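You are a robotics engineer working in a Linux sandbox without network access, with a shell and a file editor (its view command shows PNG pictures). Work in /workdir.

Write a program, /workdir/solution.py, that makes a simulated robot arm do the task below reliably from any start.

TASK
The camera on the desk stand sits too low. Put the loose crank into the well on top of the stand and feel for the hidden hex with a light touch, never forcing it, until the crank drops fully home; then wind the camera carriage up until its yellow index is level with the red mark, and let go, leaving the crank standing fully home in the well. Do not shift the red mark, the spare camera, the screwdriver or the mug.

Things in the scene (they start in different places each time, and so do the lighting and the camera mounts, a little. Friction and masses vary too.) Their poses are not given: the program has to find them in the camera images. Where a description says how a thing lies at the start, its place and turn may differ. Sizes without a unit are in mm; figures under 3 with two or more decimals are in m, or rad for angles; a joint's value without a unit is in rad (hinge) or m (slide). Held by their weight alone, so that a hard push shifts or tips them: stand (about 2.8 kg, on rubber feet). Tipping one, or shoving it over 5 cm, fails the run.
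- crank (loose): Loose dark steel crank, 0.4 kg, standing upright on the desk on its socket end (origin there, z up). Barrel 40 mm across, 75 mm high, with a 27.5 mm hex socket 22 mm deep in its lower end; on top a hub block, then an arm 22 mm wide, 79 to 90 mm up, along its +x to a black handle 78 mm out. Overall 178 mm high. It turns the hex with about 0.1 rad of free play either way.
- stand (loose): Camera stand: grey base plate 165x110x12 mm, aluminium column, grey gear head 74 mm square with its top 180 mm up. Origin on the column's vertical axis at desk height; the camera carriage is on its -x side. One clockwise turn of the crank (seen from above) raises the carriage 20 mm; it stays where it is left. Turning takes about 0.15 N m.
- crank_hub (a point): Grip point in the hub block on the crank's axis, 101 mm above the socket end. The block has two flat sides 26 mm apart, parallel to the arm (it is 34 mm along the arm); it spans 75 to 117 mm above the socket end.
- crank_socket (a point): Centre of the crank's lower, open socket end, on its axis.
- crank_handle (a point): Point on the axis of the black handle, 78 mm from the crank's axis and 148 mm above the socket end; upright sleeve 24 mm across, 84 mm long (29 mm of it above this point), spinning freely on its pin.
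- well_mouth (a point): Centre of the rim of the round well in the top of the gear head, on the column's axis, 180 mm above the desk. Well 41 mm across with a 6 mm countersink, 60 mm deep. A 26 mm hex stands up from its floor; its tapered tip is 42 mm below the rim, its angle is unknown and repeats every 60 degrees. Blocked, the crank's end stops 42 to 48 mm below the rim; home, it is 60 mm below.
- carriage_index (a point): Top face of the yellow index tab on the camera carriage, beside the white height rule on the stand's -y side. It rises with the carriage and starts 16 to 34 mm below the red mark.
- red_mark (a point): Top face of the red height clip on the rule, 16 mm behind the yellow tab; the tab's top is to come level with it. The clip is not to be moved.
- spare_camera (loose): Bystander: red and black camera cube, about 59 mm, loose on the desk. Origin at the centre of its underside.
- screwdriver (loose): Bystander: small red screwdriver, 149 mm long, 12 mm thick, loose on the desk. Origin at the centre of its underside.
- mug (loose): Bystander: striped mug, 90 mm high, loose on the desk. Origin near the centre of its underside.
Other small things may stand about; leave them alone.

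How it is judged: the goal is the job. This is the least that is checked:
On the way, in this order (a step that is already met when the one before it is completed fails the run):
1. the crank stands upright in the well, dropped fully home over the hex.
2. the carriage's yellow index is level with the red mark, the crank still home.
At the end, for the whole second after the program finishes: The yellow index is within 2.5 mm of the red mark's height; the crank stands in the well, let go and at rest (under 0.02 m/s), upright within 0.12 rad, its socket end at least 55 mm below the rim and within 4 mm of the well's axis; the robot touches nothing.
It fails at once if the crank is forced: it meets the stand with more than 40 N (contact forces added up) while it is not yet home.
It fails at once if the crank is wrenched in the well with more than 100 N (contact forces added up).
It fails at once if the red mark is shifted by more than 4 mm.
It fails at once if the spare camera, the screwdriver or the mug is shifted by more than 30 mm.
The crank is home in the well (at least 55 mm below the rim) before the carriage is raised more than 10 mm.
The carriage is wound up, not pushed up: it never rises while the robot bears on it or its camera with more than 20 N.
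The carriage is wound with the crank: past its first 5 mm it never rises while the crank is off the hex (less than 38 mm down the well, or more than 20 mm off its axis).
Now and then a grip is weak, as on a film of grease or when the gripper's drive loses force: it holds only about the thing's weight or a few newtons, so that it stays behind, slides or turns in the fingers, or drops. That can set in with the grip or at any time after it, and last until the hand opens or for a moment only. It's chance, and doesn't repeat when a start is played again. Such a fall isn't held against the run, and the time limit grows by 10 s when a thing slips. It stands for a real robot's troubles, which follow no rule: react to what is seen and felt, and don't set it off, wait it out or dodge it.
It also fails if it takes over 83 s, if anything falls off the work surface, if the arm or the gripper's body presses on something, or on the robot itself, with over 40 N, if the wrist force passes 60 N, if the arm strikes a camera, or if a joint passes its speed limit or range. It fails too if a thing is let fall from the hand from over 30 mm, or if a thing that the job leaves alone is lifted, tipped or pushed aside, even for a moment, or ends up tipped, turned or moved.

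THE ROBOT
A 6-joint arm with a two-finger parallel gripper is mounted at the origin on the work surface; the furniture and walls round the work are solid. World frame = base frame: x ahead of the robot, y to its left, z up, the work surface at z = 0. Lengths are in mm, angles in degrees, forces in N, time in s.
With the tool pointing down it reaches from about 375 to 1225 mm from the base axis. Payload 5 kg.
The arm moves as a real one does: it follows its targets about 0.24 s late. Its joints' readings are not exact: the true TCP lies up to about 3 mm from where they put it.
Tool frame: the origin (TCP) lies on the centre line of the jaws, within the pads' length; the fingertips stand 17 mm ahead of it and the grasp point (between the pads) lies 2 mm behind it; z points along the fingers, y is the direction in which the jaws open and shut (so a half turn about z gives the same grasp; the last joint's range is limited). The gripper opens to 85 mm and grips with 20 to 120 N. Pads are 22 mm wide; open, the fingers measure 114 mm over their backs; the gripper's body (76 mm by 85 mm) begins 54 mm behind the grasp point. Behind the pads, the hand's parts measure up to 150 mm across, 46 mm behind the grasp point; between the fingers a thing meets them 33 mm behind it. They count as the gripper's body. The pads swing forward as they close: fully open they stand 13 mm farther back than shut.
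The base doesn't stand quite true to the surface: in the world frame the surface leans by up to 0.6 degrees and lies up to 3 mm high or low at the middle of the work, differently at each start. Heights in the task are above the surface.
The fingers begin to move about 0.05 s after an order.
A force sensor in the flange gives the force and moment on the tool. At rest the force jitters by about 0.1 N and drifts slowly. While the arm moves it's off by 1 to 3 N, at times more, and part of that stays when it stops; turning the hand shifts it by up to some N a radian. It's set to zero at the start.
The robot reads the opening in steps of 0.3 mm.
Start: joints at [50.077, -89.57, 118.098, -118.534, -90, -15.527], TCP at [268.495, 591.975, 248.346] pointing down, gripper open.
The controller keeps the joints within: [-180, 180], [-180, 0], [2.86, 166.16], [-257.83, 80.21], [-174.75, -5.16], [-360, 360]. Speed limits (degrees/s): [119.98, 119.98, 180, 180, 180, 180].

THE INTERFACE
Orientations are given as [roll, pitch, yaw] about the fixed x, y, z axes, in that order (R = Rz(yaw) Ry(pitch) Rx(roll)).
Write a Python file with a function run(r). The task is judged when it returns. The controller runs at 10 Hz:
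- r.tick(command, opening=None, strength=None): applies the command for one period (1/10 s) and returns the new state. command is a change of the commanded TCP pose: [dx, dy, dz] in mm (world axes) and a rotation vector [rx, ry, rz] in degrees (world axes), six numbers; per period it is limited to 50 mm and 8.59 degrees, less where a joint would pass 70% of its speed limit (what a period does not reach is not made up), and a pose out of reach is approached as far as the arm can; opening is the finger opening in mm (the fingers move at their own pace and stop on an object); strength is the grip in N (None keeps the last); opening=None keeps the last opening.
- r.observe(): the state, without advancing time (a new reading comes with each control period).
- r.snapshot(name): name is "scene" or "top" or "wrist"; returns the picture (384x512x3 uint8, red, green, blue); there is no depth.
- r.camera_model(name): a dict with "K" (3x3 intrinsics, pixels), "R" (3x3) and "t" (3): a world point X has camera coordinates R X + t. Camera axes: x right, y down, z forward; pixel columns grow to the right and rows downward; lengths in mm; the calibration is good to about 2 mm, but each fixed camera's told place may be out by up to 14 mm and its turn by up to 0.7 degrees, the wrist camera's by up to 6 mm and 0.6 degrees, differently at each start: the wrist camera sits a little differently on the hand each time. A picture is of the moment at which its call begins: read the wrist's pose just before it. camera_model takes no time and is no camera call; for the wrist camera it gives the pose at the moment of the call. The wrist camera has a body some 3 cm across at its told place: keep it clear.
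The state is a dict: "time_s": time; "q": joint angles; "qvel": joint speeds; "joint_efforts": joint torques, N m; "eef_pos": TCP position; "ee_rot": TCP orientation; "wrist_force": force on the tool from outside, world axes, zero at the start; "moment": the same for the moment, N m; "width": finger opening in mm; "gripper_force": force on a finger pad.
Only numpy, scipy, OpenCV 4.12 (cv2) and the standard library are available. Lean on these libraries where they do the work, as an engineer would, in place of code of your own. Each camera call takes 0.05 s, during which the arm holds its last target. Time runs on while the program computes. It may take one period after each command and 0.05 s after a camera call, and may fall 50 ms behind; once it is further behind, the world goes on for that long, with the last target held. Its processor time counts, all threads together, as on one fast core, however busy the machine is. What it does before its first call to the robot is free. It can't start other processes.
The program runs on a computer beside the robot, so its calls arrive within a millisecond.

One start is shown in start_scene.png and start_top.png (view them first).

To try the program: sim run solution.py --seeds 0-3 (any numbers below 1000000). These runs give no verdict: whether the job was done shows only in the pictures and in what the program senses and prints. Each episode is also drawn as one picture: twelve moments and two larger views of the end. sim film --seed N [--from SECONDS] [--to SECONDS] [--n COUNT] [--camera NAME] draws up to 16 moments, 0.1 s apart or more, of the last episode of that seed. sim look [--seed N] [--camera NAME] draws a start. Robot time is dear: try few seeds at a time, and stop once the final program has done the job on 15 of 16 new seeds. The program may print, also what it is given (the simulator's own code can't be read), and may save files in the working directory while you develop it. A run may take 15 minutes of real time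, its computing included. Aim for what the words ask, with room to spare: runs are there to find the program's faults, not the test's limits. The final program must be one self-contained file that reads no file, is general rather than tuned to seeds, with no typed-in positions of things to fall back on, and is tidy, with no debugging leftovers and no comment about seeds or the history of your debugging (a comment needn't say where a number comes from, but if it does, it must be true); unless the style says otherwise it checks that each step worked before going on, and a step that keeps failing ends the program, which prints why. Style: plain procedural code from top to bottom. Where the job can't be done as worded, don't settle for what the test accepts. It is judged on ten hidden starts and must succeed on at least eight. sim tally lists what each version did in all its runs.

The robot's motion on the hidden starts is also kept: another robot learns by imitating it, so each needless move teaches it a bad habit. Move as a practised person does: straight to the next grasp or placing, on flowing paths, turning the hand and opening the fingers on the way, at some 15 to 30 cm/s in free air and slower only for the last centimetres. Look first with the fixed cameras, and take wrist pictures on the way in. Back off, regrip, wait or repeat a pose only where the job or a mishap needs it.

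View /workdir/start_scene.png

View /workdir/start_top.png

```bash
cd /workdir; ls -la; sim --help; nproc; python3 -c "import cv2,scipy,numpy;print(cv2.__version__,scipy.__version__,numpy.__version__)"; pip list 2>/dev/null
```

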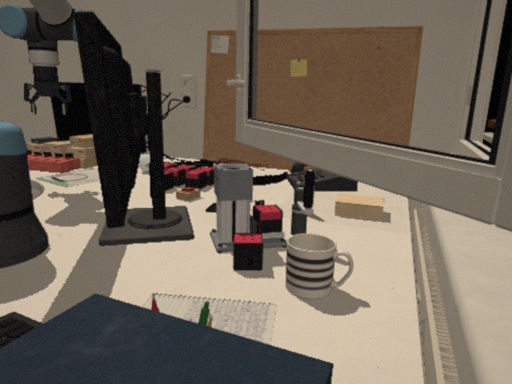

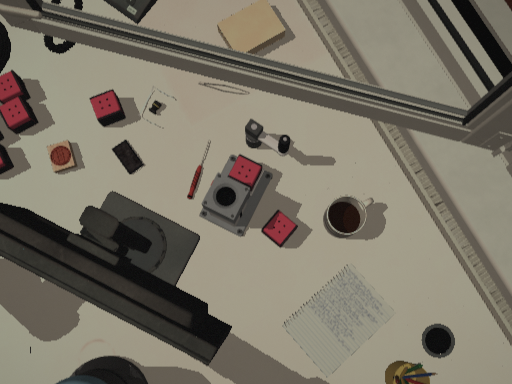

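```text
total 576
drwxr-xr-x  3 agent agent   4096 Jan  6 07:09 .
drwxr-xr-x 23 root  root    4096 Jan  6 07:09 ..
drwxr-xr-x  2 agent agent   4096 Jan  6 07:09 pics
-rw-r--r--  1 agent agent 322656 Jan  1  1970 start_scene.png
-rw-r--r--  1 agent agent 251037 Jan  1  1970 start_top.png
usage: sim [-h] {run,look,film,tally} ...

positional arguments:
  {run,look,film,tally}

options:
  -h, --help            show this help message and exit
4
4.12.0 1.16.1 2.3.5
```

```bash
cd /workdir; ls pics; for c in run look film tally; do sim $c --help; done; sim tally
```

```text
usage: sim run [-h] [--seeds SEEDS] [--film] program

positional arguments:
  program

options:
  -h, --help     show this help message and exit
  --seeds SEEDS
  --film
usage: sim look [-h] [--seed SEED] [--camera CAMERA]

options:
  -h, --help       show this help message and exit
  --seed SEED
  --camera CAMERA
usage: sim film [-h] [--seed SEED] [--from START] [--to STOP] [--n N]
                [--camera CAMERA]

options:
  -h, --help       show this help message and exit
  --seed SEED
  --from START
  --to STOP
  --n N
  --camera CAMERA
usage: sim tally [-h] [program]

positional arguments:
  program

options:
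  -h, --help  show this help message and exit
no runs yet
```

```bash
cd /workdir; mkdir -p data; cat > grab.py <<'E'
import numpy as np, pickle, os, time
def run(r):
    d={}
    for n in ("scene","top","wrist"):
        d[n]=(r.snapshot(n), r.camera_model(n))
    d['s']=r.observe()
    i=0
    while os.path.exists(f'data/g{i}.pkl'): i+=1
    pickle.dump(d,open(f'data/g{i}.pkl','wb'))
    np.set_printoptions(precision=3,suppress=True)
    print(i, d['s'])
    for n in ("scene","top","wrist"):
        c=d[n][1]; R=np.array(c['R']);t=np.array(c['t'])
        print(n,np.array(c['K']).ravel(),R.ravel(),-R.T@t)
E
time sim run grab.py --seeds 0-3; sim look --seed 1; ls pics data
```

```text
seed 0: ran (1.45 s)
  peaks (forces smoothed over 0.04 s; joint_speed as a share of its limit): {'wrist_N': 0.03, 'joint_speed': 0.0}
  printed:
    2 {'time_s': 0.15, 'q': array([  50.076,  -89.57 ,  118.098, -118.533,  -90.   ,  -15.527]), 'qvel': array([ 0.01 ,  0.043, -0.079, -0.07 ,  0.053, -0.069]), 'joint_efforts': array([ -0.003, -42.804, -41.361,  -4.126,  -0.039,   0.026]), 'eef_pos': array([268.497, 591.974, 248.346]), 'ee_rot': array([179.998,  -0.006,  65.603]), 'wrist_force': array([-0.018,  0.068, -0.058]), 'moment': array([-0.005,  0.002,  0.009]), 'gripper_force': 0.0, 'width': 85.39799999999998}
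    scene [391.404   0.    261.191   0.    391.404 193.163   0.      0.      1.   ] [ 0.747 -0.664 -0.041 -0.188 -0.151 -0.97   0.638  0.733 -0.238] [ -94.922 -943.922  334.555]
    top [616.463   0.    259.534   0.    616.463 183.035   0.      0.      1.   ] [-0.003 -1.    -0.004 -0.986  0.004 -0.165  0.165  0.003 -0.986] [ 250.447 -297.807 1428.591]
    wrist [264.668   0.    253.495   0.    264.668 188.593   0.      0.      1.   ] [ 0.911 -0.413 -0.    -0.395 -0.872  0.29  -0.12  -0.264 -0.957] [280.882 666.272 374.957]
seed 1: ran (1.45 s)
  peaks (forces smoothed over 0.04 s; joint_speed as a share of its limit): {'wrist_N': 0.02, 'joint_speed': 0.0}
  printed:
    3 {'time_s': 0.15, 'q': array([  50.076,  -89.571,  118.098, -118.534,  -90.   ,  -15.527]), 'qvel': array([-0.001, -0.062, -0.003, -0.037,  0.07 ,  0.094]), 'joint_efforts': array([ -0.502, -41.945, -41.613,  -4.095,   0.016,   0.016]), 'eef_pos': array([268.496, 591.975, 248.347]), 'ee_rot': array([179.998,  -0.006,  65.604]), 'wrist_force': array([ 0.056, -0.025,  0.002]), 'moment': array([0.007, 0.001, 0.   ]), 'gripper_force': 0.0, 'width': 85.39799999999998}
    scene [391.404   0.    261.191   0.    391.404 193.163   0.      0.      1.   ] [ 0.748 -0.664 -0.011 -0.175 -0.181 -0.968  0.641  0.725 -0.252] [ -72.595 -921.147  334.897]
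    top [616.463   0.    259.534   0.    616.463 183.035   0.      0.      1.   ] [-0.019 -1.    -0.001 -0.991  0.019 -0.134  0.134 -0.002 -0.991] [ 251.803 -296.752 1416.552]
    wrist [264.668   0.    253.495   0.    264.668 188.593   0.      0.      1.   ] [ 0.911 -0.413 -0.    -0.395 -0.872  0.29  -0.12  -0.264 -0.957] [280.887 666.269 374.954]
seed 2: ran (1.45 s)
  peaks (forces smoothed over 0.04 s; joint_speed as a share of its limit): {'wrist_N': 0.03, 'joint_speed': 0.0}
  printed:
    1 {'time_s': 0.15, 'q': array([  50.076,  -89.571,  118.098, -118.534,  -90.   ,  -15.527]), 'qvel': array([-0.03 ,  0.041,  0.007,  0.011,  0.091,  0.019]), 'joint_efforts': array([  0.081, -42.963, -41.333,  -4.079,  -0.029,  -0.019]), 'eef_pos': array([268.496, 591.976, 248.348]), 'ee_rot': array([179.998,  -0.006,  65.604]), 'wrist_force': array([-0.067, -0.   ,  0.015]), 'moment': array([ 0.002,  0.001, -0.   ]), 'gripper_force': 0.0, 'width': 85.39799999999998}
    scene [391.404   0.    261.191   0.    391.404 193.163   0.      0.      1.   ] [ 0.749 -0.662 -0.003 -0.166 -0.183 -0.969  0.641  0.727 -0.246] [-102.796 -938.214  330.036]
    top [616.463   0.    259.534   0.    616.463 183.035   0.      0.      1.   ] [-0.03  -0.999 -0.017 -0.986  0.033 -0.166  0.167  0.011 -0.986] [ 230.812 -318.953 1451.747]
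    wrist [264.668   0.    253.495   0.    264.668 188.593   0.      0.      1.   ] [ 0.911 -0.413 -0.    -0.395 -0.872  0.29  -0.12  -0.264 -0.957] [280.902 666.269 374.953]
seed 3: ran (1.45 s)
  peaks (forces smoothed over 0.04 s; joint_speed as a share of its limit): {'wrist_N': 0.03, 'joint_speed': 0.0}
  printed:
    0 {'time_s': 0.15, 'q': array([  50.077,  -89.571,  118.098, -118.534,  -90.   ,  -15.527]), 'qvel': array([ 0.018,  0.048,  0.013, -0.034,  0.13 ,  0.061]), 'joint_efforts': array([  0.513, -43.122, -41.298,  -4.085,  -0.067,  -0.041]), 'eef_pos': array([268.494, 591.975, 248.346]), 'ee_rot': array([179.998,  -0.006,  65.604]), 'wrist_force': array([-0.008, -0.072, -0.12 ]), 'moment': array([-0.004,  0.008,  0.007]), 'gripper_force': 0.0, 'width': 85.39799999999998}
    scene [391.404   0.    261.191   0.    391.404 193.163   0.      0.      1.   ] [ 0.768 -0.639  0.034 -0.127 -0.205 -0.97   0.627  0.741 -0.239] [ -93.38  -923.387  331.271]
    top [616.463   0.    259.534   0.    616.463 183.035   0.      0.      1.   ] [-0.012 -1.    -0.003 -0.987  0.012 -0.158  0.158  0.001 -0.987] [ 233.354 -312.962 1441.519]
    wrist [264.668   0.    253.495   0.    264.668 188.593   0.      0.      1.   ] [ 0.911 -0.413 -0.    -0.395 -0.872  0.29  -0.12  -0.264 -0.957] [280.888 666.27  374.954]
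4 run
picture: /workdir/pics/look_1.png
data:
g0.pkl
g1.pkl
g2.pkl
g3.pkl

pics:
look_1.png

real	0m7.312s
user	0m0.025s
sys	0m0.004s
```

```bash
cd /workdir; cat > m.py <<'E'
import pickle,cv2,numpy as np
rows=[]
for i in (2,3,1,0):
    d=pickle.load(open(f'data/g{i}.pkl','rb'))
    rows.append(np.hstack([d[n][0] for n in ("scene","top","wrist")]))
cv2.imwrite('pics/m.png',np.vstack(rows)[:,:,::-1])
E
python3 m.py
```

View /workdir/pics/m.png

View /workdir/pics/look_1.png

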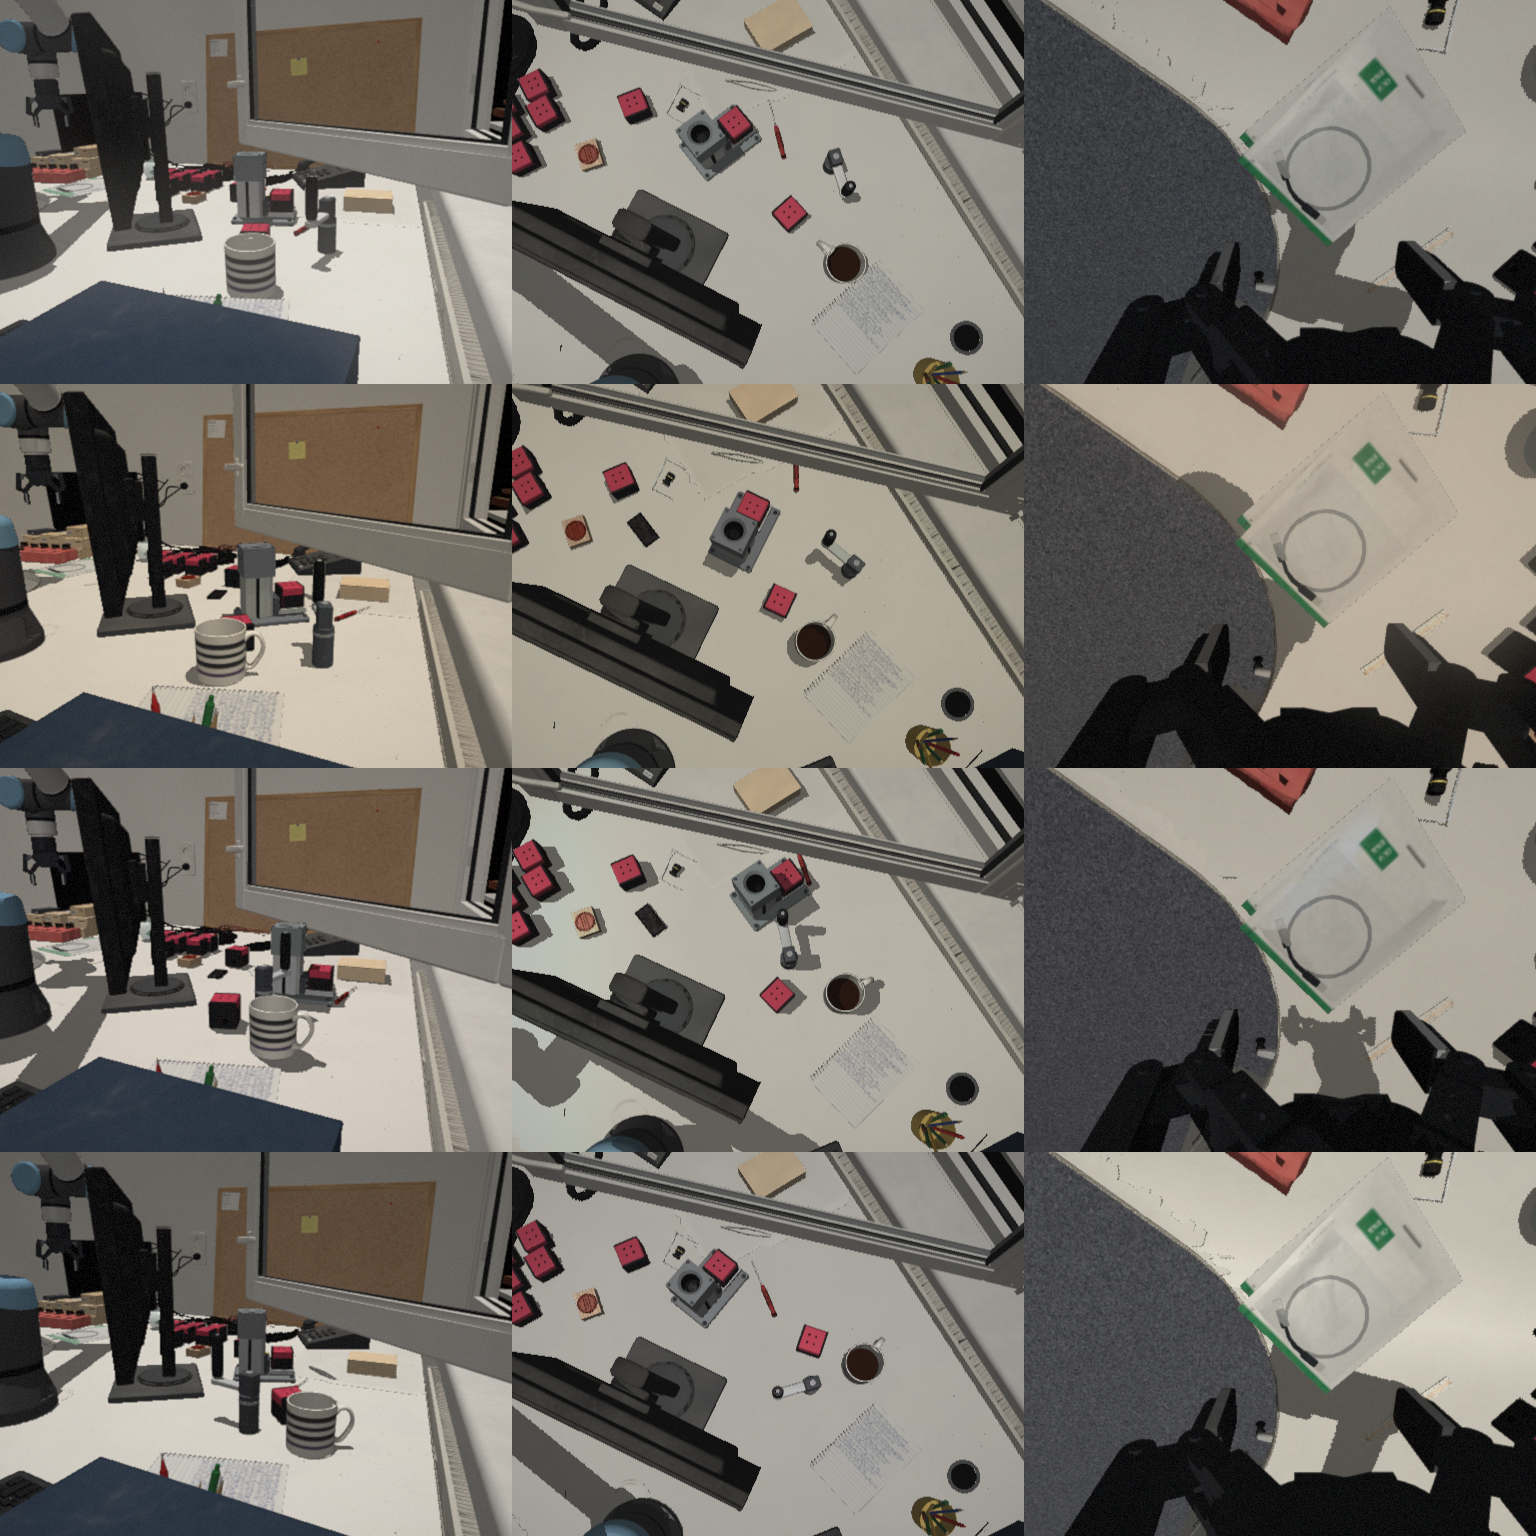

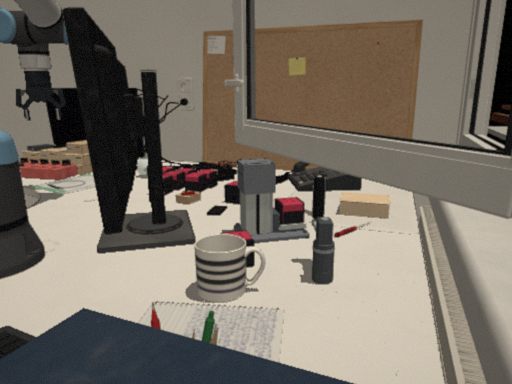

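```bash
cd /workdir; cat > m2.py <<'E'
import pickle,cv2,numpy as np
rows=[]
for i in (2,3,1,0):
    d=pickle.load(open(f'data/g{i}.pkl','rb'))
    rows.append(cv2.resize(d['top'][0][70:260,140:380],None,fx=4,fy=4,interpolation=cv2.INTER_CUBIC))
cv2.imwrite('pics/m.png',np.vstack([np.hstack(rows[:2]),np.hstack(rows[2:])])[:,:,::-1])
d=pickle.load(open(f'data/g2.pkl','rb'))
g=lambda im:(255*(im/255.)**.6).astype(np.uint8)
cv2.imwrite('pics/s.png',cv2.resize(g(d['scene'][0]),None,fx=3,fy=3,interpolation=cv2.INTER_CUBIC)[:,:,::-1])
cv2.imwrite('pics/t.png',cv2.resize(g(d['top'][0]),None,fx=3,fy=3,interpolation=cv2.INTER_CUBIC)[:,:,::-1])
E
python3 m2.py; sim look --seed 0 --camera foo
```

View /workdir/pics/m.png

View /workdir/pics/s.png

View /workdir/pics/t.png

```text
refused: cameras: scene, top, wrist
```

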